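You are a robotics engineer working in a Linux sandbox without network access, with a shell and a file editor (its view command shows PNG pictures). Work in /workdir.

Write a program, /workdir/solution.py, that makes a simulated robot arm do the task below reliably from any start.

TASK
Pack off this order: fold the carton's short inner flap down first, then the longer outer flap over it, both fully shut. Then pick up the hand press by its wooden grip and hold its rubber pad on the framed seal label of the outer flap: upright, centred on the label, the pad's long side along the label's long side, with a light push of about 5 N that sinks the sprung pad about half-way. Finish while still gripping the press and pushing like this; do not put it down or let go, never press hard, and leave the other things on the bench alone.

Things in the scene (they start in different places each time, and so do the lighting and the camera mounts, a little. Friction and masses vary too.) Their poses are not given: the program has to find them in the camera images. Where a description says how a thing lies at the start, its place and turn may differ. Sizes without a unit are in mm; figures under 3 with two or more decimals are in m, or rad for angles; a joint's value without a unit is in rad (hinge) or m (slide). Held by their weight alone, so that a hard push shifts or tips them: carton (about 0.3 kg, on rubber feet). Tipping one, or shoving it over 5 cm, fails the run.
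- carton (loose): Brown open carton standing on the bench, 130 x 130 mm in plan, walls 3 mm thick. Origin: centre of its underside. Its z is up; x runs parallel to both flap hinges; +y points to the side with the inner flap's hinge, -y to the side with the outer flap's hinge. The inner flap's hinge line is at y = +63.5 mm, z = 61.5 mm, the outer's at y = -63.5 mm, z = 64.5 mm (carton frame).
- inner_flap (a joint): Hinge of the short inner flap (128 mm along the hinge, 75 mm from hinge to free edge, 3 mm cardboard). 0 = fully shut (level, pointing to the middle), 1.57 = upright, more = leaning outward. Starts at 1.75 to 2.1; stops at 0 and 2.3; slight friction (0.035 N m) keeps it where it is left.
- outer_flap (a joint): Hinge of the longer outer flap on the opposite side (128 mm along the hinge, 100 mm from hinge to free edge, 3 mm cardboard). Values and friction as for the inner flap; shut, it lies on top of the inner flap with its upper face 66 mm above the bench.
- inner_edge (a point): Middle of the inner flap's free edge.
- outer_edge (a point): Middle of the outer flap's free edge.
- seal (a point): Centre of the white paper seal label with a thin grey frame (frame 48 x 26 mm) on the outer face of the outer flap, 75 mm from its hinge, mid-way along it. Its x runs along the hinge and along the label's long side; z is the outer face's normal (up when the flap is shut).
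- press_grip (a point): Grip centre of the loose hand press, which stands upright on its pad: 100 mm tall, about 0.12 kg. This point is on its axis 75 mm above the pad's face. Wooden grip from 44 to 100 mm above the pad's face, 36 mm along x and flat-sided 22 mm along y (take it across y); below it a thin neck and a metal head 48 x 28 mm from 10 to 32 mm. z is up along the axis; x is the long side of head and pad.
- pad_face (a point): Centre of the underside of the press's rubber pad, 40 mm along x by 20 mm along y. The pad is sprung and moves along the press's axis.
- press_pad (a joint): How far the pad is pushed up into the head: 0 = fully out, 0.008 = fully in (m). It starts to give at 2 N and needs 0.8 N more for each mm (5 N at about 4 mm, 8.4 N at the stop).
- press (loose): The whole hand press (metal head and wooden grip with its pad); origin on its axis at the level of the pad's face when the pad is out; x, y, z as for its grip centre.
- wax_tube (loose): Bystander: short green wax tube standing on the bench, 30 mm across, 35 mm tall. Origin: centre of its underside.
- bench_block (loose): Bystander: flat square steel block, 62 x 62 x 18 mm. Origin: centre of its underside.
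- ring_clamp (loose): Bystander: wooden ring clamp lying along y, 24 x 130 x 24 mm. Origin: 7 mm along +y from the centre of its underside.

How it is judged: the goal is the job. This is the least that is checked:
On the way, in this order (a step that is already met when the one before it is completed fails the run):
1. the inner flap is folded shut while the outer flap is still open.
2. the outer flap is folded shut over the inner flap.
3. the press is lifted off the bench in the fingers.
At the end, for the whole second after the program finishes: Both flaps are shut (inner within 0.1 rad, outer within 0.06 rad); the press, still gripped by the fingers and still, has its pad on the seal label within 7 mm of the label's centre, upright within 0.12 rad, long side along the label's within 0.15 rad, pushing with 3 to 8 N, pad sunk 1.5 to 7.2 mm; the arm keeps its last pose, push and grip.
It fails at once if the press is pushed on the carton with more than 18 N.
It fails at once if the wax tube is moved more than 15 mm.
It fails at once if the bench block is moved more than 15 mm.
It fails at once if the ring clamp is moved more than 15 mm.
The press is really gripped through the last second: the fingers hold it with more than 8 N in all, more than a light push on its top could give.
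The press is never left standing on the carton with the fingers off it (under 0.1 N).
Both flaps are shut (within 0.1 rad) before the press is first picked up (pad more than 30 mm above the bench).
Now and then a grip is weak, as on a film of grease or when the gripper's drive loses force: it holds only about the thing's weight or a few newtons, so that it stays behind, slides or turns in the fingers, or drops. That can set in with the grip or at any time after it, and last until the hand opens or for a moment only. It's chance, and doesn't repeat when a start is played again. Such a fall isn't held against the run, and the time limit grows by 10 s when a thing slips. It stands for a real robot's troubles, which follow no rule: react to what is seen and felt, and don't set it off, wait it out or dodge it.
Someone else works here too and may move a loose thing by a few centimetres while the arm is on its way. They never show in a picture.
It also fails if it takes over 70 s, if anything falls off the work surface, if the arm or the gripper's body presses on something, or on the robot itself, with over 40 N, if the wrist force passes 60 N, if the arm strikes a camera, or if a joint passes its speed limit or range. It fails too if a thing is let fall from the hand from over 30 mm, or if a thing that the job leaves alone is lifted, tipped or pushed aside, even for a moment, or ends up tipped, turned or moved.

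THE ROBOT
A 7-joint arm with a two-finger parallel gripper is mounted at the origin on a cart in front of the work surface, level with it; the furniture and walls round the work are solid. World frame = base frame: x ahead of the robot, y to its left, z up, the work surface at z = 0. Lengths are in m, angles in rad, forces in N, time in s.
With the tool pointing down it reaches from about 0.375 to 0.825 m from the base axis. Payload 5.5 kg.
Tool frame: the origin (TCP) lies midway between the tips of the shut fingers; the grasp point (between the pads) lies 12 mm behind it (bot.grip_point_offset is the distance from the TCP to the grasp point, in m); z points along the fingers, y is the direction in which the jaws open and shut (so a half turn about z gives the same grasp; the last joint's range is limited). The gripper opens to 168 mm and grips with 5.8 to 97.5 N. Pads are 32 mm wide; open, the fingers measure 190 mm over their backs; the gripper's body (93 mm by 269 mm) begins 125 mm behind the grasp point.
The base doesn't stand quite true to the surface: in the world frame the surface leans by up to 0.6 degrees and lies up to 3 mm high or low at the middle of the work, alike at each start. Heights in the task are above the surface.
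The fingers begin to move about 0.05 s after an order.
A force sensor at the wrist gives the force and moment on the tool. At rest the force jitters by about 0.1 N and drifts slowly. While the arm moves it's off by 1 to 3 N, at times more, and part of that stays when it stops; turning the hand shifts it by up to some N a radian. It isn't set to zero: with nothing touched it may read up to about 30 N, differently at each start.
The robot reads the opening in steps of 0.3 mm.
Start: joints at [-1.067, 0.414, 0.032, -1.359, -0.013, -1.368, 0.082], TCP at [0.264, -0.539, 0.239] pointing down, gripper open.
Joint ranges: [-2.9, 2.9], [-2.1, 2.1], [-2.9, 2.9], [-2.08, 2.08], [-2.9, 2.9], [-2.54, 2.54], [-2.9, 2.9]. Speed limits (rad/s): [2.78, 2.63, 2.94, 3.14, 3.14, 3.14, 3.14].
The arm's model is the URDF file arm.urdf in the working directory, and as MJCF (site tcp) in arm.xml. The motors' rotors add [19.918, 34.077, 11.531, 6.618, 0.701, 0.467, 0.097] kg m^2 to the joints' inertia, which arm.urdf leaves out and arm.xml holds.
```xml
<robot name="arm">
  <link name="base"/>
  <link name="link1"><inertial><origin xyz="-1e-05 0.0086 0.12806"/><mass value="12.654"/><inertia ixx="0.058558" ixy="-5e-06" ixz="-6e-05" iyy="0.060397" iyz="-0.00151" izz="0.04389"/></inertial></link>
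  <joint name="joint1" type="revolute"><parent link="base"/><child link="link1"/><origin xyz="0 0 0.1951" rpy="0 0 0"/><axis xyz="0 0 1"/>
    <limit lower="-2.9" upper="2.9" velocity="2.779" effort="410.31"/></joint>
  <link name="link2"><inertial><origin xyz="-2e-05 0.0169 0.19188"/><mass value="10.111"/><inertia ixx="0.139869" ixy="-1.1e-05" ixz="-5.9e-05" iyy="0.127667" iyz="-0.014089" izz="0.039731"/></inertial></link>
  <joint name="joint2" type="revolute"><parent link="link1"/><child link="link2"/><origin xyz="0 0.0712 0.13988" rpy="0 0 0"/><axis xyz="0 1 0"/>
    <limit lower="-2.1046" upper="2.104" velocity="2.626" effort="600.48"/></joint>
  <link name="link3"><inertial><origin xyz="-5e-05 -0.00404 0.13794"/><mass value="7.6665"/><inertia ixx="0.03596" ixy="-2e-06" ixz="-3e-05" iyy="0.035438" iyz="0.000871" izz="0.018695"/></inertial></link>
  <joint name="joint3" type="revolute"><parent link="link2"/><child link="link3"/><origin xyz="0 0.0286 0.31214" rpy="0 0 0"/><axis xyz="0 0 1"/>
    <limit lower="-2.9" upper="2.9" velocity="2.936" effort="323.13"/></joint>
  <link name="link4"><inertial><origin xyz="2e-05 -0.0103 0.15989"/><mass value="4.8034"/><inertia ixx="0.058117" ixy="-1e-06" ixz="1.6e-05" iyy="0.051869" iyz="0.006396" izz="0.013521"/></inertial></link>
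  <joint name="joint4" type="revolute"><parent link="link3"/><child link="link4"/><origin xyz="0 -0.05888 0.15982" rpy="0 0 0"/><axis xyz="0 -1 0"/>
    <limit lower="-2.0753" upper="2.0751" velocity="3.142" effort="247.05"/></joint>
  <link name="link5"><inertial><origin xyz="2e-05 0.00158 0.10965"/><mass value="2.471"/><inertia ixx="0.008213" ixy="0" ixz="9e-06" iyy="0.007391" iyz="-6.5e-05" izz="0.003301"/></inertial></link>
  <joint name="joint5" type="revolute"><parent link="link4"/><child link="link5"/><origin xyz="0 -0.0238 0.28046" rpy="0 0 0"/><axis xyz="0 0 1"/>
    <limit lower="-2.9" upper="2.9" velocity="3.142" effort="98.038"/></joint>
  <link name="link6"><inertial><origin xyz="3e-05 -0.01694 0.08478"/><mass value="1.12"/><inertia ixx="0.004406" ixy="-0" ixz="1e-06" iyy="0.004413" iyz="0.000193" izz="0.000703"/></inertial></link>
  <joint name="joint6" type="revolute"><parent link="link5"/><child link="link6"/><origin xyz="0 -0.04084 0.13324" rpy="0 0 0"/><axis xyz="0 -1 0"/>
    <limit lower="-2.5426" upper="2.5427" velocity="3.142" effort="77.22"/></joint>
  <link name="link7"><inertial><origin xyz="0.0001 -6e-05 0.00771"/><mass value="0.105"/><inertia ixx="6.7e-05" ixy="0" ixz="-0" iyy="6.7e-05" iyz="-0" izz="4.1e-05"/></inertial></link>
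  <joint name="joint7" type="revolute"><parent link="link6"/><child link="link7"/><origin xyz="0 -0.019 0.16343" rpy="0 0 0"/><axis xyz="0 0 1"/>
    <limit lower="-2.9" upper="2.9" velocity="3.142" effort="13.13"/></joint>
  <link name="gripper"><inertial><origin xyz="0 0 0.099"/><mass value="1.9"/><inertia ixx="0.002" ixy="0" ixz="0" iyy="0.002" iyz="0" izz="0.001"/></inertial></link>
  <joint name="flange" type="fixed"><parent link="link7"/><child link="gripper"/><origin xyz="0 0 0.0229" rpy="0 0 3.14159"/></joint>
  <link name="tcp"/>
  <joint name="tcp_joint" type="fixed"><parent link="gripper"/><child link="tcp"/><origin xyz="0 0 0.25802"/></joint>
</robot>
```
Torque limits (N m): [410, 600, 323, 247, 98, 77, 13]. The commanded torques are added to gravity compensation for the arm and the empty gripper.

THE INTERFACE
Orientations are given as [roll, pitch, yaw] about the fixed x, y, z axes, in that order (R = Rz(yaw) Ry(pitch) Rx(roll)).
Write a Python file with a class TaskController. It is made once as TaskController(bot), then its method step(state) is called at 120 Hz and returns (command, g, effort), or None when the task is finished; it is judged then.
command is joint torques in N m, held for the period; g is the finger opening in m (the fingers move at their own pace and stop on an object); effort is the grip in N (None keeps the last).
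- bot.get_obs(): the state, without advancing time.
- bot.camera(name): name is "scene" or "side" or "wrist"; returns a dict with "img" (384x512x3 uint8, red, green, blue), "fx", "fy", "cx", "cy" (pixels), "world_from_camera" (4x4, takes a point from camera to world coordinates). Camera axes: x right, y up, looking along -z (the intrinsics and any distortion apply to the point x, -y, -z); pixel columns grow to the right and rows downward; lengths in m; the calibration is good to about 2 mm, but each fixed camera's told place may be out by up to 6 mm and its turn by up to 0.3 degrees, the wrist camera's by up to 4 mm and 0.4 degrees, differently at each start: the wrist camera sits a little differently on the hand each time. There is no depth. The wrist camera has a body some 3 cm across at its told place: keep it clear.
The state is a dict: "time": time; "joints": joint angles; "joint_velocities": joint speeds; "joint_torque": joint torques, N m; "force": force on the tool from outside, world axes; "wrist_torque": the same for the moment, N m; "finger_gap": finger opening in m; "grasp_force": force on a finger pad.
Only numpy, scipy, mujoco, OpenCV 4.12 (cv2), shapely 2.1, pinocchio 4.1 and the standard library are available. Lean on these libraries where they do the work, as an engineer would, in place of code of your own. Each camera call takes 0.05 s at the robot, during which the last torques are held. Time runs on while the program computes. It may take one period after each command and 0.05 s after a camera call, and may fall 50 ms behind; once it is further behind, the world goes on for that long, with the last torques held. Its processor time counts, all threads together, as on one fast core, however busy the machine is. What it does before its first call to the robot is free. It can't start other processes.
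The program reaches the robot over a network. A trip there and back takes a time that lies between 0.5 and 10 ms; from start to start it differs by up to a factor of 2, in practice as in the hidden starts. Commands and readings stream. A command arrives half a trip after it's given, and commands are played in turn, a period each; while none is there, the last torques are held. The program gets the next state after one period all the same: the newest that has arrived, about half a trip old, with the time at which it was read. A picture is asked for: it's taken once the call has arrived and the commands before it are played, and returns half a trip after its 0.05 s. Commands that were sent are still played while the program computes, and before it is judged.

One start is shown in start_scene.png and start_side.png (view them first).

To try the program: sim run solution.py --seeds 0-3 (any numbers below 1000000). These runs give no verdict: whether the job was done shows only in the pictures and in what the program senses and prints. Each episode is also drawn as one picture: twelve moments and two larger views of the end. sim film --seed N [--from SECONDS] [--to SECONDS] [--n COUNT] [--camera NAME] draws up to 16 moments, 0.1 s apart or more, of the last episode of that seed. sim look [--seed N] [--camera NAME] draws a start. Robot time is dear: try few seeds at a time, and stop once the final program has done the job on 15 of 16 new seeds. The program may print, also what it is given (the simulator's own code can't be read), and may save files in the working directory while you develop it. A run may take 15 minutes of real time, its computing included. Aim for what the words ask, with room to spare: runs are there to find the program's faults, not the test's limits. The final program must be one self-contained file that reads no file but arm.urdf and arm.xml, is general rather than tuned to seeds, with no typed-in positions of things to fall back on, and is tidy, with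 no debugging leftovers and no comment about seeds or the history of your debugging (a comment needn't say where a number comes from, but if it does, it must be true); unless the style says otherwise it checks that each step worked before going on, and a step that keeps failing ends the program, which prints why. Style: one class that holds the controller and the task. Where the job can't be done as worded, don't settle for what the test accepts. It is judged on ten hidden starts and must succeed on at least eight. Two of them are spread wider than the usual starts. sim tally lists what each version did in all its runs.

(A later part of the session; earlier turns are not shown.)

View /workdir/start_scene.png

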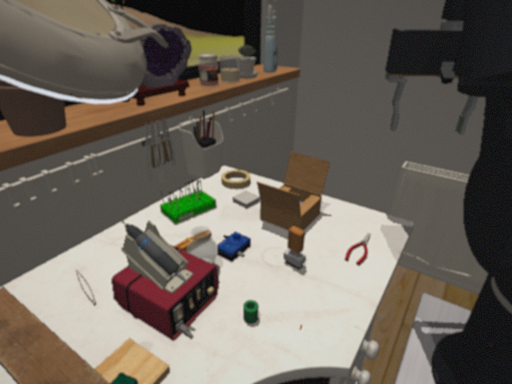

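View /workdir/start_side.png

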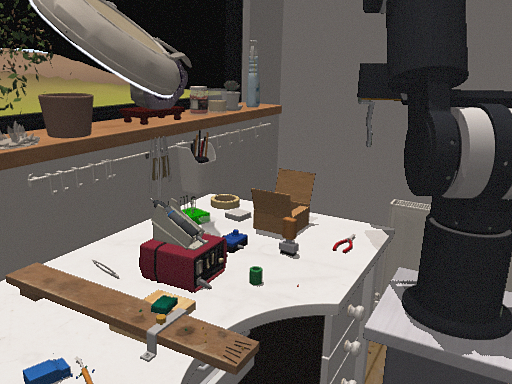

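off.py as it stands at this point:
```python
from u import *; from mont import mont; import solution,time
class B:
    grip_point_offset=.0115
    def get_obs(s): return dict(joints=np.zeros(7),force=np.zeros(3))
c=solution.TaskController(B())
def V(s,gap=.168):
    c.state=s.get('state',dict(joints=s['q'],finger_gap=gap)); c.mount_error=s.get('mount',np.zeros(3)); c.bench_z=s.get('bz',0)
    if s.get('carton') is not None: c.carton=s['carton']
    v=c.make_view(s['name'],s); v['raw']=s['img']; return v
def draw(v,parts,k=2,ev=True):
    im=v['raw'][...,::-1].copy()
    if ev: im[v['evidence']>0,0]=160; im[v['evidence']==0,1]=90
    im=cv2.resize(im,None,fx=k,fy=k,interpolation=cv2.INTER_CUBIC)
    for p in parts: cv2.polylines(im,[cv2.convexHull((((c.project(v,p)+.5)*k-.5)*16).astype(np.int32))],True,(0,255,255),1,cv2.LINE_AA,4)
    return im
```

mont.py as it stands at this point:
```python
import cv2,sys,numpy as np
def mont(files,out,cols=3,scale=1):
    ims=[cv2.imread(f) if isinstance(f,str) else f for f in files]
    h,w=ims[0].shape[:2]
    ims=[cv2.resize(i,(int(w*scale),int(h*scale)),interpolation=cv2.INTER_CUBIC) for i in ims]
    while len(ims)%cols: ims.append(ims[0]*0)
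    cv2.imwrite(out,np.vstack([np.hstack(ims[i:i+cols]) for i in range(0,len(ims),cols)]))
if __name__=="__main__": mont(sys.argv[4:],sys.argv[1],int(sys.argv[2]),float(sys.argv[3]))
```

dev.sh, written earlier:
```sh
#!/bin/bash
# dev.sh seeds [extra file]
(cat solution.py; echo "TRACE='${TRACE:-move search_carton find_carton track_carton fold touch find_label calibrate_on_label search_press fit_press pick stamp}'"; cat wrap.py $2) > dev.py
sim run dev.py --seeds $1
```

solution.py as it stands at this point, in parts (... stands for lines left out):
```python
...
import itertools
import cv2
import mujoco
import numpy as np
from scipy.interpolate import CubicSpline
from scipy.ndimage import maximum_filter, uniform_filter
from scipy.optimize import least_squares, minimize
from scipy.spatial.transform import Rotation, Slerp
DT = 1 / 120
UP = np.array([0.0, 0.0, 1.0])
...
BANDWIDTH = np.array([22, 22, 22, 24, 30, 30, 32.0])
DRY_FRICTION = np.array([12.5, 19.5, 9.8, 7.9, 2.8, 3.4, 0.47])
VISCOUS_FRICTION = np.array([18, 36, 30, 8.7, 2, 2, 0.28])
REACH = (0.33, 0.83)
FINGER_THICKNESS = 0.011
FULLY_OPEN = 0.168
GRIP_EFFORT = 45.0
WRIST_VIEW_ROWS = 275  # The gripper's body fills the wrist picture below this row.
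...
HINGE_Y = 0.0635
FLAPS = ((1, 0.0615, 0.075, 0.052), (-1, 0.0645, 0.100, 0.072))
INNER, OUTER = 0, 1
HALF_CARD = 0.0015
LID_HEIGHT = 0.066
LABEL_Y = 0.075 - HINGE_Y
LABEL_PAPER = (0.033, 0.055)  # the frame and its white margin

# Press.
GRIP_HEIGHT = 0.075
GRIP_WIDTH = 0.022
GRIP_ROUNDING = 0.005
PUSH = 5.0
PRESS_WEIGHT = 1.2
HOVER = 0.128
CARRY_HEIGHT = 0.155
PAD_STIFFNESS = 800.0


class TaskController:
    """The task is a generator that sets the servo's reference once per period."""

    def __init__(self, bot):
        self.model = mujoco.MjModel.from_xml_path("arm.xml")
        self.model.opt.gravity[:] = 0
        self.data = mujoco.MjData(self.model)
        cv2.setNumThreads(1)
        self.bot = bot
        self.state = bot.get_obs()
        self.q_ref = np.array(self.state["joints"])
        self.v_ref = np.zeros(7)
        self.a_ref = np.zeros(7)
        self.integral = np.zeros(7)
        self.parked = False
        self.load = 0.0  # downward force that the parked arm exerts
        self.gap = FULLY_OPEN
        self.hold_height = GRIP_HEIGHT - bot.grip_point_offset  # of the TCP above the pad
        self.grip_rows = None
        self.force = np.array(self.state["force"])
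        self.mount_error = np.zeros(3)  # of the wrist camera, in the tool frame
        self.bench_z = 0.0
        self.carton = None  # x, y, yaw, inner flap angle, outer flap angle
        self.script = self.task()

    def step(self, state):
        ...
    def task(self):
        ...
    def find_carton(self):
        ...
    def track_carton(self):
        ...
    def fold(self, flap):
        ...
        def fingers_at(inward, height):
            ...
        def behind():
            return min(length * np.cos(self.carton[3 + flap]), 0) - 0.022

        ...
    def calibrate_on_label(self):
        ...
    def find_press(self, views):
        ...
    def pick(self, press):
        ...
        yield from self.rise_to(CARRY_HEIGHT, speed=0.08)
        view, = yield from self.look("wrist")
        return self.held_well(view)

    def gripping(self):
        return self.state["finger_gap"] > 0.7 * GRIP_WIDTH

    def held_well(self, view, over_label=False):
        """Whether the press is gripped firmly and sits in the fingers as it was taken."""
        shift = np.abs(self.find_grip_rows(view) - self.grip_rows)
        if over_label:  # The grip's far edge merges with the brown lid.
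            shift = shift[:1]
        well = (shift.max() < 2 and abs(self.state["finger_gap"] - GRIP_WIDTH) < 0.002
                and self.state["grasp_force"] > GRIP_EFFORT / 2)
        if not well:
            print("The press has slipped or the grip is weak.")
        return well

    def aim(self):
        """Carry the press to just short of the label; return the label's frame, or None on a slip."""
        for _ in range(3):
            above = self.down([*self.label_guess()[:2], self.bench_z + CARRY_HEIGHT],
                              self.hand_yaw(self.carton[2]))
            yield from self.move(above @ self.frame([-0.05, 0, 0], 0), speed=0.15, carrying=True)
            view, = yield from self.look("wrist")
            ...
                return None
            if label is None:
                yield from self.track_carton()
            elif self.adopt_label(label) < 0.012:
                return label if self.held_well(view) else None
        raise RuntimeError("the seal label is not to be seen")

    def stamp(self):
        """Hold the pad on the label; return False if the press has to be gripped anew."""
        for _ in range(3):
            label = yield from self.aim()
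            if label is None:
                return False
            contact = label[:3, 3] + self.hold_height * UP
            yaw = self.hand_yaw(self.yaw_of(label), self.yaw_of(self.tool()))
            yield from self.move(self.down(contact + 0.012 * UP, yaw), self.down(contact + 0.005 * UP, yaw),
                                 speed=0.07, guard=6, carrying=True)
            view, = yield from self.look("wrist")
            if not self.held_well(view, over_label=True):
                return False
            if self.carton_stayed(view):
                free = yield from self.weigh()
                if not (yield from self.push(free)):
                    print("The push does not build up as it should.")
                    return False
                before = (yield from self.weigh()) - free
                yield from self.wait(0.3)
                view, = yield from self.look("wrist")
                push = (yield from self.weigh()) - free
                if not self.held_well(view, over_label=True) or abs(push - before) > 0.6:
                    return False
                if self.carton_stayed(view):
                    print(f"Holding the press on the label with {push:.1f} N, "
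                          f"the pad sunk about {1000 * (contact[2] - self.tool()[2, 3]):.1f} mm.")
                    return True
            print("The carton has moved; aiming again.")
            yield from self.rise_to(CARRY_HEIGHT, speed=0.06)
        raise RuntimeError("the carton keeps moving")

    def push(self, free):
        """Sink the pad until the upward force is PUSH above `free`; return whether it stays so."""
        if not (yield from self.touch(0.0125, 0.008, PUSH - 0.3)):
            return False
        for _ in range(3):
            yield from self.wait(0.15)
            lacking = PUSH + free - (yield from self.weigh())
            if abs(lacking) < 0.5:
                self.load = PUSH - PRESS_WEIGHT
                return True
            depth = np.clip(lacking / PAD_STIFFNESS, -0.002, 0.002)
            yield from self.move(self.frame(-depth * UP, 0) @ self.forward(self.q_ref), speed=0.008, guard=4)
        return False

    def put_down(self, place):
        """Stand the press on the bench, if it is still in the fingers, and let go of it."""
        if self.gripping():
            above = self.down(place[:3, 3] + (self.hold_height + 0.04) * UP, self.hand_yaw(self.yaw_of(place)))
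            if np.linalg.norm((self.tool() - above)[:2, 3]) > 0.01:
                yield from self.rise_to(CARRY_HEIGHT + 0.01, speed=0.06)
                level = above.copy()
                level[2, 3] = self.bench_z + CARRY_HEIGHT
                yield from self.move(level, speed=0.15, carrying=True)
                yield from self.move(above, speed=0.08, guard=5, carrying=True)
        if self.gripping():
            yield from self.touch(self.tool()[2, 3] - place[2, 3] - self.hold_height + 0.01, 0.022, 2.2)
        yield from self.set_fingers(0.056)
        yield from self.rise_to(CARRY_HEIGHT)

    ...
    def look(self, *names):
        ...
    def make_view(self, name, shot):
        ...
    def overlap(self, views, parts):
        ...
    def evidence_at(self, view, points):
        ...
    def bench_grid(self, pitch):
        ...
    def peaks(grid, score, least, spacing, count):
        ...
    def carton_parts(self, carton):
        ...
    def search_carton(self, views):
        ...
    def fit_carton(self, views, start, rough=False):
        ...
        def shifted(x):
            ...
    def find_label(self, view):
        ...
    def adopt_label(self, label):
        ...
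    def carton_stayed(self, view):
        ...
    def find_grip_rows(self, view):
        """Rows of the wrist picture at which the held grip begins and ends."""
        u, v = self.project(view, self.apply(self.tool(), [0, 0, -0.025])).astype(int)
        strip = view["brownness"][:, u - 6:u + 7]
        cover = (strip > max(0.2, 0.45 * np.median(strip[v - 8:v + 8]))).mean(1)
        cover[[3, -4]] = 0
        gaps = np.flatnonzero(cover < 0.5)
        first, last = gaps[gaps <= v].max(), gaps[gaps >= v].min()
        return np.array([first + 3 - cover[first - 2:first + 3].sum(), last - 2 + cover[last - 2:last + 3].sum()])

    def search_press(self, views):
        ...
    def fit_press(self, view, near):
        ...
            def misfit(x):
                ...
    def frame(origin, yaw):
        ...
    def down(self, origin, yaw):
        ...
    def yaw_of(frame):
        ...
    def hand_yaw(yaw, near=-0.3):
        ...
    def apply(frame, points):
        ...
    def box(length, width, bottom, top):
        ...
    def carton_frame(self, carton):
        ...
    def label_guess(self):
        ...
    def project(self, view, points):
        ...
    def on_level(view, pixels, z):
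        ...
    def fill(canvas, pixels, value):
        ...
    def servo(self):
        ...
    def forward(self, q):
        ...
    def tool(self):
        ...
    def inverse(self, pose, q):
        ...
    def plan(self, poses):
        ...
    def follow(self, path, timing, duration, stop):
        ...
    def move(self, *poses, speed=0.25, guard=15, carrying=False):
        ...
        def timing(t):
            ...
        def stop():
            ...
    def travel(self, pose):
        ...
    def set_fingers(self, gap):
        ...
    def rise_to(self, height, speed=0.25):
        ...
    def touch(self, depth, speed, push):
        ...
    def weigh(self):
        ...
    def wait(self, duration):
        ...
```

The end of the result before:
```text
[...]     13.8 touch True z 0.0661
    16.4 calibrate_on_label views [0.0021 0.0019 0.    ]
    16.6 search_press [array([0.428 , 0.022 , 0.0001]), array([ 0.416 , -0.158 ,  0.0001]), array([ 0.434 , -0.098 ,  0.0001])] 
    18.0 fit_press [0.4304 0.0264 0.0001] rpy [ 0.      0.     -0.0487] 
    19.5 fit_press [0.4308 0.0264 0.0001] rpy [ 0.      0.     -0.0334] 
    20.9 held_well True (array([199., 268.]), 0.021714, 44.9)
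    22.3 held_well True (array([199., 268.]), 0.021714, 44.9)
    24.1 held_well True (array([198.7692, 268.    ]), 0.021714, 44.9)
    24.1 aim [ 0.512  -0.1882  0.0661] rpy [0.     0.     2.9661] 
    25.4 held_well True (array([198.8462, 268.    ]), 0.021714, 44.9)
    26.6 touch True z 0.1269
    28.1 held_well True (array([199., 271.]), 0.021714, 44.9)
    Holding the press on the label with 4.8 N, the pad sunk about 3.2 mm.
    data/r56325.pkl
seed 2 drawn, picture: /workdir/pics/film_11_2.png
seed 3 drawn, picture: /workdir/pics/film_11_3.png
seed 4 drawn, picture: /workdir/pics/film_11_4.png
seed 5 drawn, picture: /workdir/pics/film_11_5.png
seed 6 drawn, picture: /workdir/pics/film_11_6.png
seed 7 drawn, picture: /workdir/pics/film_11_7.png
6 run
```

```bash
cd /workdir; python3 - <<'E'
s=open('solution.py').read()
def R(a,b,n=1):
    global s
    assert s.count(a)>=1,a
    s=s.replace(a,b)
R('''            return min(length * np.cos(self.carton[3 + flap]), 0) - 0.022
''','''            """Start of the sweep, with room for the flap to lean further out than it looks."""
            return length * np.cos(np.clip(self.carton[3 + flap] + 0.3, np.pi / 2, 2.3)) - 0.014
''')
R("PUSH - 0.3","PUSH + 0.2");R("abs(lacking) < 0.5","abs(lacking) < 0.4");R("PUSH = 5.0","PUSH = 5.1");R("self.touch(0.0125,","self.touch(0.013,")
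open('solution.py','w').write(s)
E
TRACE="move find_carton held_well put_down find_press" ./dev.sh 8-15 | grep -v "held_well True"
```

```text
seed 8: ran (30.48 s, 0.25 s of it while the program computed)
  peaks (forces smoothed over 0.04 s; joint_speed as a share of its limit): {'wrist_N': 6.63, 'joint_speed': 0.66}; upsets: ['press was moved 16 mm at 4.3 s']
  printed:
    2.5 find_carton - [ 0.5111 -0.2647  0.1975  2.187   1.7773]
    18.8 find_press [ 0.4438  0.0338 -0.    ] rpy [ 0.      0.     -0.2407] 
    Holding the press on the label with 5.4 N, the pad sunk about 3.7 mm.
    data/r45805.pkl
seed 9: ran (31.68 s, 0.2 s of it while the program computed)
  peaks (forces smoothed over 0.04 s; joint_speed as a share of its limit): {'wrist_N': 7.41, 'joint_speed': 0.66}; upsets: ['press was moved 22 mm at 17.5 s']
  printed:
    2.4 find_carton - [ 0.5016 -0.305   6.3527  2.0598  2.3   ]
    19.8 find_press [ 0.4644  0.022  -0.0002] rpy [ 0.      0.     -1.9201] 
    Holding the press on the label with 5.3 N, the pad sunk about 3.9 mm.
    data/r60828.pkl
seed 10: ran (29.82 s, 0.29 s of it while the program computed)
  peaks (forces smoothed over 0.04 s; joint_speed as a share of its limit): {'wrist_N': 7.59, 'joint_speed': 0.66}
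  printed:
    2.1 find_carton - [ 0.4693 -0.3514  0.1047  1.996   2.3   ]
    18.5 find_press [ 0.4599 -0.1064 -0.0004] rpy [0.     0.     0.1809] 
    Holding the press on the label with 5.3 N, the pad sunk about 4.0 mm.
    data/r63892.pkl
seed 11: ran (31.53 s, 0.23 s of it while the program computed)
  peaks (forces smoothed over 0.04 s; joint_speed as a share of its limit): {'wrist_N': 7.57, 'joint_speed': 0.66}
  printed:
    2.1 find_carton - [ 0.4217 -0.2791 -0.3159  1.7715  2.0528]
    19.9 find_press [ 0.425   0.0206 -0.0005] rpy [0.     0.     0.5824] 
    Holding the press on the label with 5.5 N, the pad sunk about 4.0 mm.
    data/r67520.pkl
seed 12: ran (29.2 s, 0.28 s of it while the program computed)
  peaks (forces smoothed over 0.04 s; joint_speed as a share of its limit): {'wrist_N': 5.91, 'joint_speed': 0.66}
  printed:
    2.6 find_carton - [ 0.5049 -0.2171 -0.2108  1.9311  1.7731]
    18.7 find_press [ 0.4049 -0.1145  0.0001] rpy [ 0.      0.     -1.2546] 
    Holding the press on the label with 5.3 N, the pad sunk about 3.0 mm.
    data/r57581.pkl
seed 13: ran (30.5 s, 0.23 s of it while the program computed)
  peaks (forces smoothed over 0.04 s; joint_speed as a share of its limit): {'wrist_N': 5.7, 'joint_speed': 0.66}; upsets: ['press was moved 32 mm at 3.2 s']
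  printed:
    2.7 find_carton - [ 0.5851 -0.254  -0.1702  1.8609  1.9877]
    19.4 find_press [ 0.4681 -0.0501  0.0004] rpy [ 0.     0.    -2.234] 
    Holding the press on the label with 5.2 N, the pad sunk about 4.1 mm.
    data/r39931.pkl
seed 14: ran (31.89 s, 0.17 s of it while the program computed)
  peaks (forces smoothed over 0.04 s; joint_speed as a share of its limit): {'wrist_N': 7.54, 'joint_speed': 0.66}
  printed:
    2.8 find_carton - [ 0.4569 -0.1368  0.2463  1.9019  1.9515]
    20.2 find_press [ 0.4304  0.0559 -0.    ] rpy [0.     0.     1.3666] 
    Holding the press on the label with 5.3 N, the pad sunk about 3.6 mm.
    data/r51564.pkl
seed 15: ran (46.93 s, 0.33 s of it while the program computed)
  peaks (forces smoothed over 0.04 s; joint_speed as a share of its limit): {'wrist_N': 6.32, 'joint_speed': 0.66}
  printed:
    2.4 find_carton - [ 0.4496 -0.242  -0.3297  2.0616  1.7123]
    20.0 find_press [ 0.4223  0.0326 -0.0003] rpy [0.     0.     1.1414] 
    The press has slipped or the grip is weak.
    22.8 held_well False (array([199., 269.]), 0.021996, 9.9)
    24.6 put_down - 
    27.3 find_press [ 0.422   0.0327 -0.0003] rpy [0.     0.     1.1611] 
    The press has slipped or the grip is weak.
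    30.2 held_well False (array([197.    , 265.1538]), 0.021714, 45.0)
    31.9 put_down - 
    34.7 find_press [ 0.4219  0.0326 -0.0003] rpy [0.     0.     1.1821] 
    Holding the press on the label with 5.1 N, the pad sunk about 3.9 mm.
    data/r09833.pkl
seed 8 drawn, picture: /workdir/pics/film_19_8.png
seed 9 drawn, picture: /workdir/pics/film_19_9.png
seed 10 drawn, picture: /workdir/pics/film_19_10.png
seed 11 drawn, picture: /workdir/pics/film_19_11.png
seed 12 drawn, picture: /workdir/pics/film_19_12.png
seed 13 drawn, picture: /workdir/pics/film_19_13.png
seed 14 drawn, picture: /workdir/pics/film_19_14.png
seed 15 drawn, picture: /workdir/pics/film_19_15.png
8 run
```

```bash
cd /workdir; python3 -c "
from off import *
log,sh=pickle.load(open('data/r09833.pkl','rb'))
w=[s for s in sh if s['name']=='wrist' and s['t']>21]
for s in w: print(s['t'],c.find_grip_rows(V(s)),s['state']['finger_gap'],s['state']['grasp_force'])
mont([s['img'][150:310,180:340,::-1] for s in w[:12]],'m1.png',6,2)
for l in log[::6]:
  if 21.4<l['time']<24.2 or 28.8<l['time']<30.4: print(round(l['time'],2),fk(l['joints'])[2,3].round(4),l['force'].round(1),round(l['finger_gap'],4),round(l['grasp_force'],1))
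"
```

View /workdir/m1.png

```text
21.3667 [199. 269.] 0.05611800000000001 0.0
21.9833 [199. 269.] 0.021714 44.995572566986084
22.775 [199. 269.] 0.021714 44.99315142631531
24.7 [242. 237.] 0.05611800000000001 0.0
26.0917 [242. 237.] 0.10011 0.0
27.2333 [242. 237.] 0.10011 0.0
28.7 [199. 269.] 0.05611800000000001 0.0
29.325 [199. 269.] 0.021714 44.888790249824524
30.1167 [197.     265.1538] 0.021714 44.999865889549255
32.0167 [242. 237.] 0.05611800000000001 0.0
33.425 [242. 237.] 0.10011 0.0
34.625 [242. 237.] 0.10011 0.0
36.1 [199. 269.] 0.05611800000000001 0.0
36.7167 [199. 269.] 0.021714 44.87914681434631
37.5 [199. 269.] 0.021714 44.87890362739563
38.8833 [199. 269.] 0.021714 44.87972974777222
41.1917 [199. 269.] 0.021714 44.878928661346436
42.5083 [198.7692 269.    ] 0.021714 44.87920939922333
45.3417 [199. 272.] 0.021714 44.8908931016922
21.47 0.0633 [-1.9 -1.7  2.8] 0.0561 0.0
21.52 0.0633 [-1.9 -1.6  2.8] 0.0525 0.0
21.57 0.0633 [-2.  -1.6  2.8] 0.044 0.0
21.62 0.0633 [-1.9 -1.8  2.7] 0.0341 0.0
21.67 0.0633 [-1.9 -1.9  2.8] 0.0234 0.0
21.72 0.0633 [-1.3 -2.2  3.5] 0.0217 45.0
21.77 0.0633 [-1.5 -2.1  3.5] 0.0217 45.0
21.82 0.0633 [-1.5 -2.   3.6] 0.0217 45.0
21.87 0.0633 [-1.5 -2.1  3.4] 0.0217 45.0
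21.92 0.0633 [-1.5 -1.9  3.5] 0.0217 45.0
21.97 0.0633 [-1.5 -2.1  3.4] 0.0217 45.0
22.07 0.0633 [-1.4 -1.9  3.4] 0.0217 45.0
22.12 0.0634 [-2.2 -1.8  1.5] 0.0217 45.0
22.17 0.0638 [-1.9 -2.   1.1] 0.0217 45.0
22.22 0.0647 [-2.1 -1.9  1. ] 0.0217 45.0
22.27 0.0661 [-1.7 -2.1  1.8] 0.0217 45.0
22.32 0.0678 [-1.5 -1.4  1.8] 0.0217 45.0
22.37 0.0697 [-1.7 -1.9  2.6] 0.0217 45.0
22.42 0.0715 [-1.3 -2.1  1.9] 0.0217 45.0
22.47 0.0731 [-1.5 -1.5  2.3] 0.0217 45.0
22.52 0.0743 [-1.3 -1.7  2.6] 0.0217 45.0
22.57 0.0749 [-1.7 -2.   2.2] 0.0217 45.0
22.62 0.0751 [-2.  -1.8  2. ] 0.0217 45.0
22.67 0.0751 [-2.1 -1.8  1.7] 0.0217 45.0
22.72 0.0751 [-1.8 -1.8  1.7] 0.0217 45.0
22.77 0.0751 [-2.1 -1.7  1.8] 0.0217 45.0
22.87 0.0751 [-2.  -1.7  2.2] 0.022 7.6
22.92 0.0751 [-1.3 -1.7  2. ] 0.0217 45.0
22.97 0.0751 [-1.8 -1.6  1.8] 0.0217 45.0
23.02 0.0751 [-2.  -1.5  1.8] 0.0217 45.0
23.07 0.0751 [-2.5 -1.6  2.6] 0.0217 45.0
23.12 0.0743 [-1.9 -1.5  2.5] 0.0217 45.0
23.17 0.073 [-1.7 -1.6  1.4] 0.0217 45.0
23.22 0.0718 [-2.  -1.   1.4] 0.0217 45.0
23.27 0.0706 [-1.8 -1.8  1.2] 0.0217 45.0
23.32 0.0695 [-2.1 -1.6  1.3] 0.0217 45.0
23.37 0.0684 [-2.3 -1.   3.6] 0.0217 45.0
23.42 0.0674 [0.3 0.5 2.3] 0.0217 45.0
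23.47 0.0673 [-2.2 -0.7  3.1] 0.022 1.4
23.52 0.0674 [-2.3 -1.6  2.6] 0.0279 0.0
23.57 0.0675 [-1.9 -1.7  2.9] 0.0369 0.0
23.62 0.0676 [-2.  -1.8  3.1] 0.0474 0.0
23.67 0.0676 [-2.2 -1.8  2.8] 0.053 0.0
23.72 0.0677 [-1.9 -1.7  2.9] 0.055 0.0
23.77 0.0678 [-2.1 -1.8  2.8] 0.0556 0.0
23.82 0.0678 [-2.  -1.8  2.8] 0.0558 0.0
23.87 0.0678 [-2.  -1.7  2.5] 0.0558 0.0
23.92 0.0677 [-2.  -1.7  2.7] 0.0561 0.0
23.97 0.0677 [-2.1 -1.5  2.8] 0.0561 0.0
24.02 0.0677 [-1.9 -1.8  2.8] 0.0561 0.0
24.07 0.0679 [-1.9 -1.3  0.3] 0.0561 0.0
24.12 0.0701 [-1.6 -1.6 -0.1] 0.0561 0.0
24.17 0.0761 [-0.9 -2.2 -0.9] 0.0561 0.0
28.82 0.0633 [-2.  -1.8  2.6] 0.0553 0.0
28.88 0.0633 [-2.  -1.6  3. ] 0.0485 0.0
28.93 0.0633 [-1.9 -1.9  2.9] 0.0392 0.0
28.98 0.0633 [-2.  -1.8  2.8] 0.0288 0.0
29.02 0.0633 [-1.4 -2.   3.4] 0.0217 44.9
29.07 0.0633 [-1.5 -2.1  3.5] 0.0217 44.9
29.12 0.0633 [-1.6 -2.   3.5] 0.0217 44.9
29.18 0.0633 [-1.7 -1.9  3.5] 0.0217 44.9
29.23 0.0633 [-1.6 -2.   3.4] 0.0217 44.9
29.27 0.0633 [-1.5 -1.9  3.5] 0.0217 44.9
29.32 0.0633 [-1.6 -2.   3.5] 0.0217 44.9
29.43 0.0633 [-1.7 -2.   3.4] 0.0217 44.9
29.48 0.0635 [-2.1 -2.3  1.5] 0.0217 44.9
29.53 0.0641 [-1.8 -2.1  1.6] 0.0217 44.9
29.58 0.0651 [-2.4 -1.6  1.3] 0.0217 44.9
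29.63 0.0666 [-2.1 -1.9  1.4] 0.0217 44.8
29.68 0.0684 [-1.9 -2.1  1.8] 0.022 10.0
29.73 0.0703 [-1.7 -2.3  2.7] 0.022 7.4
29.78 0.0721 [-2.  -1.8  1.5] 0.0217 45.0
29.83 0.0735 [-1.8 -2.   1.9] 0.0217 45.0
29.88 0.0745 [-1.7 -1.7  2.1] 0.0217 45.0
29.93 0.075 [-2.1 -1.6  2.1] 0.0217 45.0
29.98 0.0751 [-1.8 -1.5  2. ] 0.0217 45.0
30.03 0.0751 [-1.8 -1.7  1.8] 0.0217 45.0
30.08 0.0751 [-1.9 -1.7  1.8] 0.0217 45.0
30.18 0.0751 [-1.9 -1.7  1.9] 0.0217 45.0
30.23 0.0751 [-1.9 -1.6  1.8] 0.0217 45.0
30.28 0.0751 [-2.  -1.6  1.8] 0.0217 45.0
30.33 0.0751 [-1.9 -1.7  1.8] 0.0217 45.0
30.38 0.0751 [-2.  -1.7  1.7] 0.0217 45.0
```

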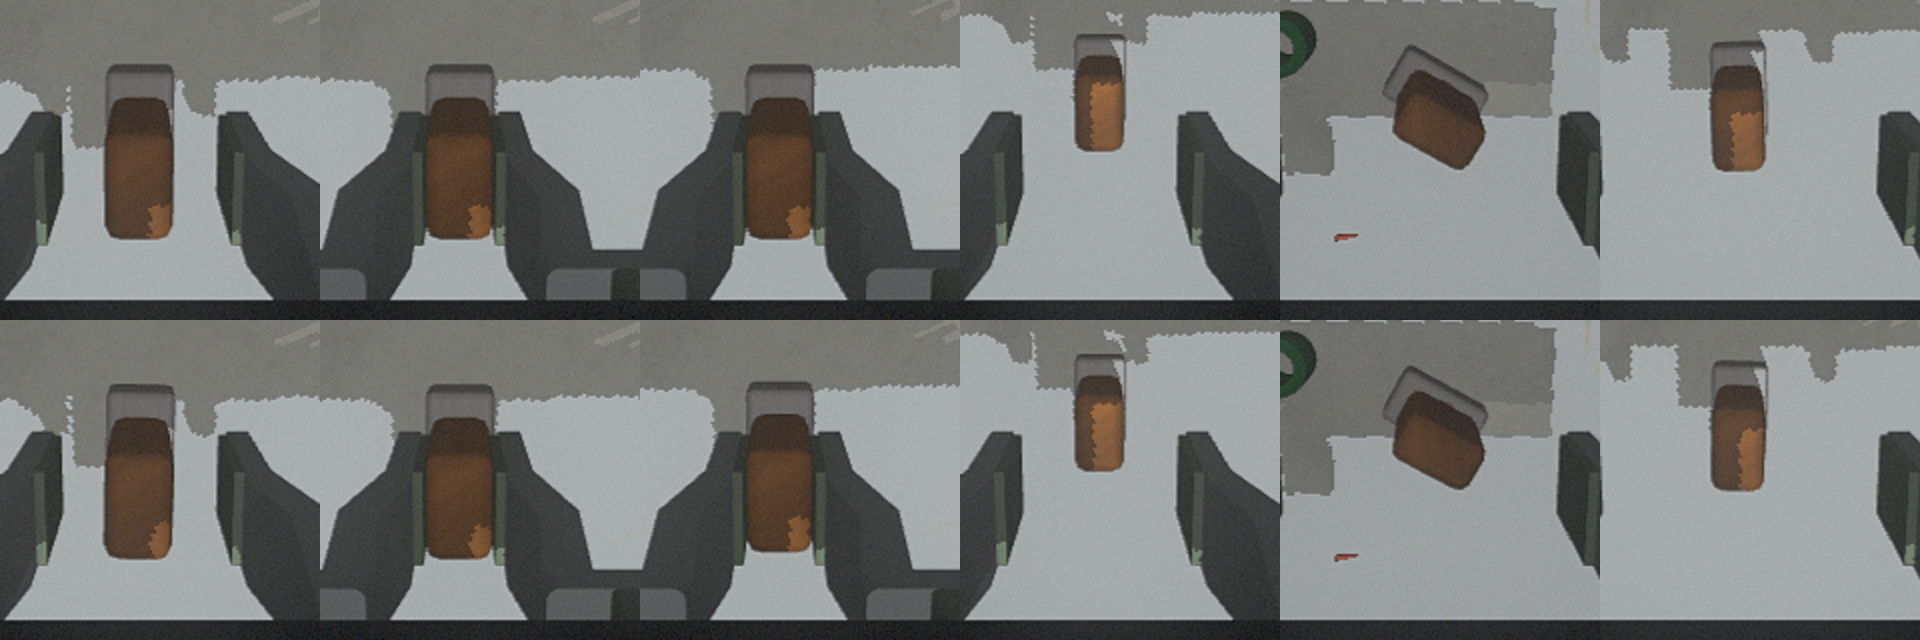

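```bash
cd /workdir; python3 - <<'E'
s=open('solution.py').read()
def R(a,b,n=1):
    global s
    assert s.count(a)>=1,a
    s=s.replace(a,b)
def B(a,b,t):
    global s
    s=s[:s.index(a)]+t+s[s.index(b):]
B("    def held_well","    def aim(",'''    def held_well(self, view, over_label=False):
        """Whether the press is gripped firmly and straight; a short slide along its axis is noted."""
        shift = self.find_grip_rows(view) - self.grip_rows
        if not over_label:  # There the grip's upper end merges with the brown lid.
            self.slide = shift[1] / ROWS_PER_SLIDE[1]
        well = (abs(self.slide) < 0.01 and abs(shift[0] - self.slide * ROWS_PER_SLIDE[0]) < 1.8
                and abs(self.state["finger_gap"] - GRIP_WIDTH) < 0.002
                and self.state["grasp_force"] > GRIP_EFFORT / 2)
        if not well:
            print("The press has slipped or the grip is weak.")
        return well

''')
B("    def stamp(","    def put_down(",'''    def stamp(self):
        """Hold the pad on the label; return False if the press has to be gripped anew."""
        for _ in range(3):
            label = yield from self.aim()
            if label is None:
                return False
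            yaw = self.hand_yaw(self.yaw_of(label), self.yaw_of(self.tool()))
            above = self.down(label[:3, 3] + (self.hold_height + self.slide + 0.01) * UP, yaw)
            arrived = yield from self.move(above, speed=0.07, guard=6, carrying=True)
            view, = yield from self.look("wrist")
            if not (arrived and self.held_well(view, over_label=True)):
                return False
            if self.carton_stayed(view):
                view = yield from self.push()
                if view is None:
                    return False
                if self.carton_stayed(view):
                    return True
            print("The carton has moved; aiming again.")
            yield from self.rise_to(CARRY_HEIGHT, speed=0.06)
        raise RuntimeError("the carton keeps moving")

    def push(self):
        """Sink the pad until the push stays at PUSH; return the last wrist view, or None on a slip."""
        free = yield from self.weigh()
        push, depth = 0.0, 0.021
        for _ in range(5):
            if push < PUSH - 1.5:
                if not (yield from self.touch(depth, 0.008, PUSH - push)):
                    break
                depth = 0.007
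            else:
                trim = self.frame((push - PUSH) / PAD_STIFFNESS * UP, 0)
                yield from self.move(trim @ self.forward(self.q_ref), speed=0.008, guard=5)
            yield from self.wait(0.2)
            before = (yield from self.weigh()) - free
            self.load = before - PRESS_WEIGHT
            yield from self.wait(0.2)
            view, = yield from self.look("wrist")
            push = (yield from self.weigh()) - free
            if not self.held_well(view, over_label=True):
                return None
            if abs(push - PUSH) < 0.6 and abs(push - before) < 0.4:
                print(f"The pad pushes with {push:.1f} N.")
                return view
        print("The push does not hold.")
        return None

''')
R("        self.grip_rows = None\n","        self.grip_rows = None\n        self.slide = 0.0  # of the press, downward in the fingers\n")
R("HOVER = 0.128\n","ROWS_PER_SLIDE = (-300, -690)  # shift per metre of the grip's lower and upper end in the wrist picture\nHOVER = 0.128\n")
R('''        cover = (strip > max(0.2, 0.45 * np.median(strip[v - 8:v + 8]))).mean(1)
''','''        level = max(0.2, 0.45 * np.median(strip[v - 8:v + 8]))
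        cover = np.clip(strip / level - 0.5, 0, 1).mean(1)
''')
open('solution.py','w').write(s)
E
python3 -c "
from off import *;import glob
for f in sorted(glob.glob('data/r*')):
  log,sh=pickle.load(open(f,'rb'))
  w=[s for s in sh if s['name']=='wrist' and s['state']['grasp_force']>20]
  r=np.array([c.find_grip_rows(V(s)) for s in w]);print(f,(r-r[0]).T.round(1).tolist(),sum(l['grasp_force']<40 for l in log if l['time']>w[0]['t']))
"
cat > t_drop.py <<'E'
def _tamper(s,r):
    if not hasattr(s,'td'):
        k=int(abs(s.shots[0]['world_from_camera'][0,3])*1e7)%100000
        D={95482:.17,57064:.11,48424:.03,43749:.07}.get(k,[.2,.13,.03][k%3])
        if s.gap==0 and s.state['grasp_force']>30 and s.tool()[2,3]>.14 and np.linalg.norm(s.tool()[:2,3]-s.label_guess()[:2])<D:
            s.td=s.state['time'];print('FORCED DROP',s.td,s.tool()[:3,3])
    elif s.state['time']<s.td+.35: return r[0],.0235,r[2]
    return r
TaskController.tamper=_tamper
E
TRACE="move held_well put_down search_press fit_press" ./dev.sh 0-3 t_drop.py
```

```text
data/r08083.pkl [[0.0, -0.0, -0.1, -0.3, -0.3, -0.3], [0.0, 0.0, -0.3, -0.1, -0.2, 2.9]] 0
data/r09833.pkl [[0.0, 0.1, 0.0, -1.7, -0.3, -0.3, 0.1, -0.5, -0.6, -0.5], [0.0, 0.0, 0.0, -3.6, -0.3, -0.3, -0.3, -0.4, -0.4, 3.2]] 1286
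data/r39931.pkl [[0.0, -0.0, 0.0, 0.0, 0.0, 0.6], [0.0, -0.0, -0.0, -0.1, -0.1, 3.4]] 0
data/r43749.pkl [[0.0, -0.0, -0.0, -0.0, -0.0, -0.1], [0.0, 0.0, -0.1, -0.6, -0.6, 2.0]] 0
data/r45805.pkl [[0.0, 0.0, -0.0, -0.0, -0.1, -0.1], [0.0, -0.0, -1.2, -1.2, -1.2, 1.2]] 0
data/r48424.pkl [[0.0, -0.0, -0.0, 0.1, 0.1, 0.1], [0.0, -0.1, -0.2, -0.0, 0.1, 0.9]] 0
data/r51564.pkl [[0.0, 0.0, -0.1, -1.1, -1.1, -1.1], [0.0, -0.0, -0.0, -0.4, -0.4, 2.6]] 0
data/r56325.pkl [[0.0, 0.0, 0.0, -0.0, -0.0, -0.0], [0.0, -0.0, -0.1, -0.1, -0.0, 2.6]] 0
data/r57064.pkl [[0.0, -0.1, -0.5, -0.6, -0.6], [0.0, -0.6, -0.6, -0.6, 1.5]] 0
data/r57581.pkl [[0.0, 0.0, -0.1, -0.0, -0.1, 0.0], [0.0, -0.0, -0.4, -0.4, -0.4, 3.1]] 0
data/r60828.pkl [[0.0, -0.1, -0.2, -0.9, -1.0, -1.0], [0.0, -0.1, -0.4, -0.1, -0.1, 2.2]] 0
data/r63892.pkl [[0.0, 0.0, -0.0, -0.0, -0.0, -0.0], [0.0, -0.0, -0.0, -0.1, -0.1, 1.4]] 0
data/r64447.pkl [[0.0, -0.1, -0.0, -0.1, -0.1, -0.1], [0.0, -0.0, 0.0, 0.3, 0.3, 3.8]] 0
data/r67520.pkl [[0.0, 0.0, 0.0, 0.0, 0.0, 0.0], [0.0, 0.0, -0.1, -0.5, -0.5, 0.5]] 0
data/r71535.pkl [[0.0, 0.0, 0.0, 0.0, 0.0, 0.0], [0.0, -0.1, 0.0, 0.3, 0.2, 2.6]] 0
data/r95482.pkl [[0.0, 0.0, 0.0, 0.0, 0.0], [0.0, -0.0, -0.0, 0.1, 0.8]] 0
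seed 0: stopped at 0.00 s: the program stopped with an error, or used up its computing time (0.0 s)
  peaks (forces smoothed over 0.04 s; joint_speed as a share of its limit): {'wrist_N': 0.0, 'joint_speed': 0.0}
  printed:
    Traceback (most recent call last):
      File "/workdir/dev.py", line 728, in step
        if r is not None and hasattr(s,'tamper'): r=s.tamper(r)
                                                    ~~~~~~~~^^^
      File "/workdir/dev.py", line 752, in _tamper
        k=int(abs(s.shots[0]['world_from_camera'][0,3])*1e7)%100000
                  ~~~~~~~^^^
    IndexError: list index out of range
seed 1: stopped at 0.00 s: the program stopped with an error, or used up its computing time (0.0 s)
  peaks (forces smoothed over 0.04 s; joint_speed as a share of its limit): {'wrist_N': 0.0, 'joint_speed': 0.0}
  printed:
    Traceback (most recent call last):
      File "/workdir/dev.py", line 728, in step
        if r is not None and hasattr(s,'tamper'): r=s.tamper(r)
                                                    ~~~~~~~~^^^
      File "/workdir/dev.py", line 752, in _tamper
        k=int(abs(s.shots[0]['world_from_camera'][0,3])*1e7)%100000
                  ~~~~~~~^^^
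    IndexError: list index out of range
seed 2: stopped at 0.00 s: the program stopped with an error, or used up its computing time (0.0 s)
  peaks (forces smoothed over 0.04 s; joint_speed as a share of its limit): {'wrist_N': 0.0, 'joint_speed': 0.0}
  printed:
    Traceback (most recent call last):
      File "/workdir/dev.py", line 728, in step
        if r is not None and hasattr(s,'tamper'): r=s.tamper(r)
                                                    ~~~~~~~~^^^
      File "/workdir/dev.py", line 752, in _tamper
        k=int(abs(s.shots[0]['world_from_camera'][0,3])*1e7)%100000
                  ~~~~~~~^^^
    IndexError: list index out of range
seed 3: stopped at 0.00 s: the program stopped with an error, or used up its computing time (0.0 s)
  peaks (forces smoothed over 0.04 s; joint_speed as a share of its limit): {'wrist_N': 0.0, 'joint_speed': 0.0}
  printed:
    Traceback (most recent call last):
      File "/workdir/dev.py", line 728, in step
        if r is not None and hasattr(s,'tamper'): r=s.tamper(r)
                                                    ~~~~~~~~^^^
      File "/workdir/dev.py", line 752, in _tamper
        k=int(abs(s.shots[0]['world_from_camera'][0,3])*1e7)%100000
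                  ~~~~~~~^^^
    IndexError: list index out of range
4 run
```

```bash
cd /workdir; sed -i 's/^def _tamper(s,r):/&\n    if not s.shots: return r/' t_drop.py; sed -i 's/ROWS_PER_SLIDE\[0\]) < 1.8/ROWS_PER_SLIDE[0]) < 2/' solution.py; TRACE="move held_well put_down search_press fit_press" ./dev.sh 0-3 t_drop.py | tee out.txt
cat > ends.py <<'E'
import re,cv2
from mont import mont
fs=re.findall(r'/workdir/pics/\S+png',open('out.txt').read())
mont([cv2.imread(f)[675:] for f in fs],'m1.png',2,.8)
E
python3 ends.py
```

View /workdir/m1.png

```text
seed 0: ran (39.4 s, 0.31 s of it while the program computed)
  peaks (forces smoothed over 0.04 s; joint_speed as a share of its limit): {'wrist_N': 7.95, 'joint_speed': 0.66}
  printed:
    17.0 search_press [array([0.482, 0.04 , 0.   ]), array([ 0.41 , -0.176,  0.   ]), array([ 0.434, -0.11 ,  0.   ])] 
    18.6 fit_press [0.4871 0.0383 0.    ] rpy [0.     0.     1.7714] 
    20.1 fit_press [0.4868 0.038  0.    ] rpy [ 0.      0.     -1.3523] 
    21.6 fit_press [0.4863 0.0379 0.    ] rpy [0.     0.     1.7976] 
    23.0 held_well True (array([200.9123, 270.773 ]), 0.021714, 44.9)
    24.4 held_well True (array([200.8949, 270.8266]), 0.021714, 44.9)
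    FORCED DROP 25.4167 [ 0.4789 -0.071   0.1549]
    25.9 move False 
    27.0 put_down - 
    27.4 search_press [array([ 0.482, -0.116,  0.   ]), array([ 0.41 , -0.188,  0.   ]), array([ 0.422, -0.104,  0.   ])] 
    28.1 fit_press [ 0.478  -0.1143  0.    ] rpy [ 0.      0.     -0.6708] 
    28.7 fit_press [ 0.4764 -0.1165  0.    ] rpy [ 0.      0.     -0.6287] 
    30.1 fit_press [ 0.477  -0.1159  0.    ] rpy [ 0.      0.     -0.6557] 
    31.6 held_well True (array([200.611 , 270.4194]), 0.021996, 44.7)
    33.0 held_well True (array([200.6404, 270.4367]), 0.021996, 44.7)
    34.1 held_well True (array([200.6281, 270.447 ]), 0.021996, 44.7)
    35.3 held_well True (array([200.5757, 270.5667]), 0.021996, 44.7)
    38.0 held_well True (array([200.6094, 271.9133]), 0.021996, 44.8)
    The pad pushes with 5.2 N.
    data/r95482.pkl
seed 1: ran (48.61 s, 0.34 s of it while the program computed)
  peaks (forces smoothed over 0.04 s; joint_speed as a share of its limit): {'wrist_N': 7.0, 'joint_speed': 0.66}
  printed:
    16.8 search_press [array([ 0.482 , -0.11  ,  0.0002]), array([ 0.536 , -0.146 ,  0.0002]), array([ 0.47  , -0.182 ,  0.0002])] 
    17.9 fit_press [ 0.478  -0.1094  0.0002] rpy [0.    0.    0.118] 
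    18.4 fit_press [ 0.478  -0.1093  0.0002] rpy [0.     0.     0.1214] 
    19.9 fit_press [ 0.4782 -0.1095  0.0002] rpy [0.     0.     0.1233] 
    21.3 held_well True (array([199.8647, 269.162 ]), 0.021996, 26.8)
    22.7 held_well True (array([199.6702, 269.1365]), 0.021996, 26.8)
    24.2 held_well True (array([199.3031, 269.1399]), 0.021996, 26.8)
    25.4 held_well True (array([199.2737, 269.1168]), 0.021996, 26.8)
    The push does not hold.
    35.4 put_down - 
    35.7 search_press [array([ 0.488 , -0.11  ,  0.0002]), array([ 0.47  , -0.17  ,  0.0002]), array([ 0.548 , -0.146 ,  0.0002])] 
    36.3 fit_press [ 0.4778 -0.1092  0.0002] rpy [0.    0.    0.137] 
    36.9 fit_press [ 0.4778 -0.1092  0.0002] rpy [0.     0.     0.1284] 
    38.3 fit_press [ 0.478  -0.1093  0.0002] rpy [0.     0.     0.1216] 
    39.7 held_well True (array([199.6637, 269.1135]), 0.021714, 45.0)
    41.1 held_well True (array([199.6622, 269.1075]), 0.021714, 45.0)
    FORCED DROP 41.7917 [ 0.4913 -0.1822  0.1552]
    42.3 move False 
    43.4 put_down - 
    43.8 search_press [array([ 0.47  , -0.182 ,  0.0002]), array([ 0.524 , -0.152 ,  0.0002]), array([ 0.332 , -0.128 ,  0.0002])] 
    44.8 fit_press - 
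    45.4 fit_press - 
    47.1 fit_press - 
    Giving up: the press is not to be found.
    data/r57064.pkl
seed 2: ran (46.31 s, 0.34 s of it while the program computed)
  peaks (forces smoothed over 0.04 s; joint_speed as a share of its limit): {'wrist_N': 7.83, 'joint_speed': 0.66}; upsets: ['press was moved 19 mm at 4.4 s']
  printed:
    17.1 search_press [array([0.458 , 0.01  , 0.0002]), array([ 0.428 , -0.116 ,  0.0002]), array([ 0.446 , -0.056 ,  0.0002])] 
    18.4 fit_press [0.4529 0.0067 0.0002] rpy [ 0.     0.    -2.184] 
    19.4 fit_press [0.4525 0.0067 0.0002] rpy [0.     0.     0.9633] 
    20.9 fit_press [0.4523 0.007  0.0002] rpy [0.     0.     0.9674] 
    22.3 held_well True (array([200.8731, 270.2281]), 0.021714, 45.0)
    23.7 held_well True (array([200.8987, 270.114 ]), 0.021714, 45.0)
    25.4 held_well True (array([200.7766, 270.2623]), 0.021714, 45.0)
    FORCED DROP 25.8417 [ 0.4997 -0.1459  0.1482]
    The press has slipped or the grip is weak.
    26.5 held_well False (array([218.    , 286.5996]), 0.021714, 44.8)
    32.5 put_down - 
    32.9 search_press [array([0.446 , 0.004 , 0.0002]), array([ 0.434 , -0.092 ,  0.0002]), array([ 0.494 , -0.038 ,  0.0002])] 
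    34.0 fit_press [ 0.4422 -0.0064  0.0002] rpy [ 0.      0.     -2.1942] 
    35.1 fit_press [ 0.4416 -0.0063  0.0002] rpy [ 0.      0.     -2.1907] 
    36.5 fit_press [ 0.4417 -0.0062  0.0002] rpy [0.     0.     0.9516] 
    38.0 held_well True (array([200.6808, 270.1127]), 0.021714, 45.0)
    39.3 held_well True (array([200.7036, 270.1032]), 0.021714, 45.0)
    41.0 held_well True (array([200.8265, 270.4044]), 0.021714, 45.0)
    42.1 held_well True (array([200.7835, 270.4242]), 0.021714, 45.0)
    44.9 held_well True (array([200.7719, 271.2559]), 0.021714, 45.0)
    The pad pushes with 5.2 N.
    data/r48424.pkl
seed 3: ran (45.86 s, 0.25 s of it while the program computed)
  peaks (forces smoothed over 0.04 s; joint_speed as a share of its limit): {'wrist_N': 6.82, 'joint_speed': 0.66}; upsets: ['press was moved 25 mm at 1.9 s']
  printed:
    16.8 search_press [array([ 0.44  , -0.098 ,  0.0002]), array([ 0.506 , -0.152 ,  0.0002]), array([ 0.566 , -0.146 ,  0.0002])] 
    18.0 fit_press [ 0.4387 -0.0917  0.0002] rpy [ 0.      0.     -1.5795] 
    19.4 fit_press [ 0.4382 -0.092   0.0002] rpy [0.     0.     1.5928] 
    20.9 fit_press [ 0.438  -0.0922  0.0002] rpy [ 0.      0.     -1.5498] 
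    22.3 held_well True (array([197.6585, 267.4688]), 0.021714, 44.9)
    23.7 held_well True (array([197.6752, 267.3603]), 0.021714, 44.9)
    FORCED DROP 24.9083 [ 0.4807 -0.2126  0.1552]
    The press has slipped or the grip is weak.
    25.7 held_well False (array([197.4161, 260.6628]), 0.022278000000000003, 44.2)
    30.9 put_down - 
    31.3 search_press [array([ 0.458 , -0.098 ,  0.0002]), array([ 0.464 , -0.158 ,  0.0002]), array([ 0.524 , -0.152 ,  0.0002])] 
    32.7 fit_press [ 0.4548 -0.0865  0.0002] rpy [0.     0.     1.5875] 
    34.1 fit_press [ 0.4543 -0.0866  0.0002] rpy [0.     0.     1.6155] 
    35.6 fit_press [ 0.454  -0.0868  0.0002] rpy [ 0.      0.     -1.5317] 
    37.0 held_well True (array([197.6521, 267.4646]), 0.021714, 45.0)
    38.4 held_well True (array([197.6178, 267.3641]), 0.021714, 45.0)
    40.5 held_well True (array([197.5969, 267.001 ]), 0.021714, 45.0)
    41.6 held_well True (array([197.6267, 266.9725]), 0.021714, 45.0)
    44.4 held_well True (array([197.6284, 269.9033]), 0.021714, 45.0)
    The pad pushes with 5.1 N.
    data/r43749.pkl
seed 0 drawn, picture: /workdir/pics/film_27_0.png
seed 1 drawn, picture: /workdir/pics/film_27_1.png
seed 2 drawn, picture: /workdir/pics/film_27_2.png
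seed 3 drawn, picture: /workdir/pics/film_27_3.png
4 run
```

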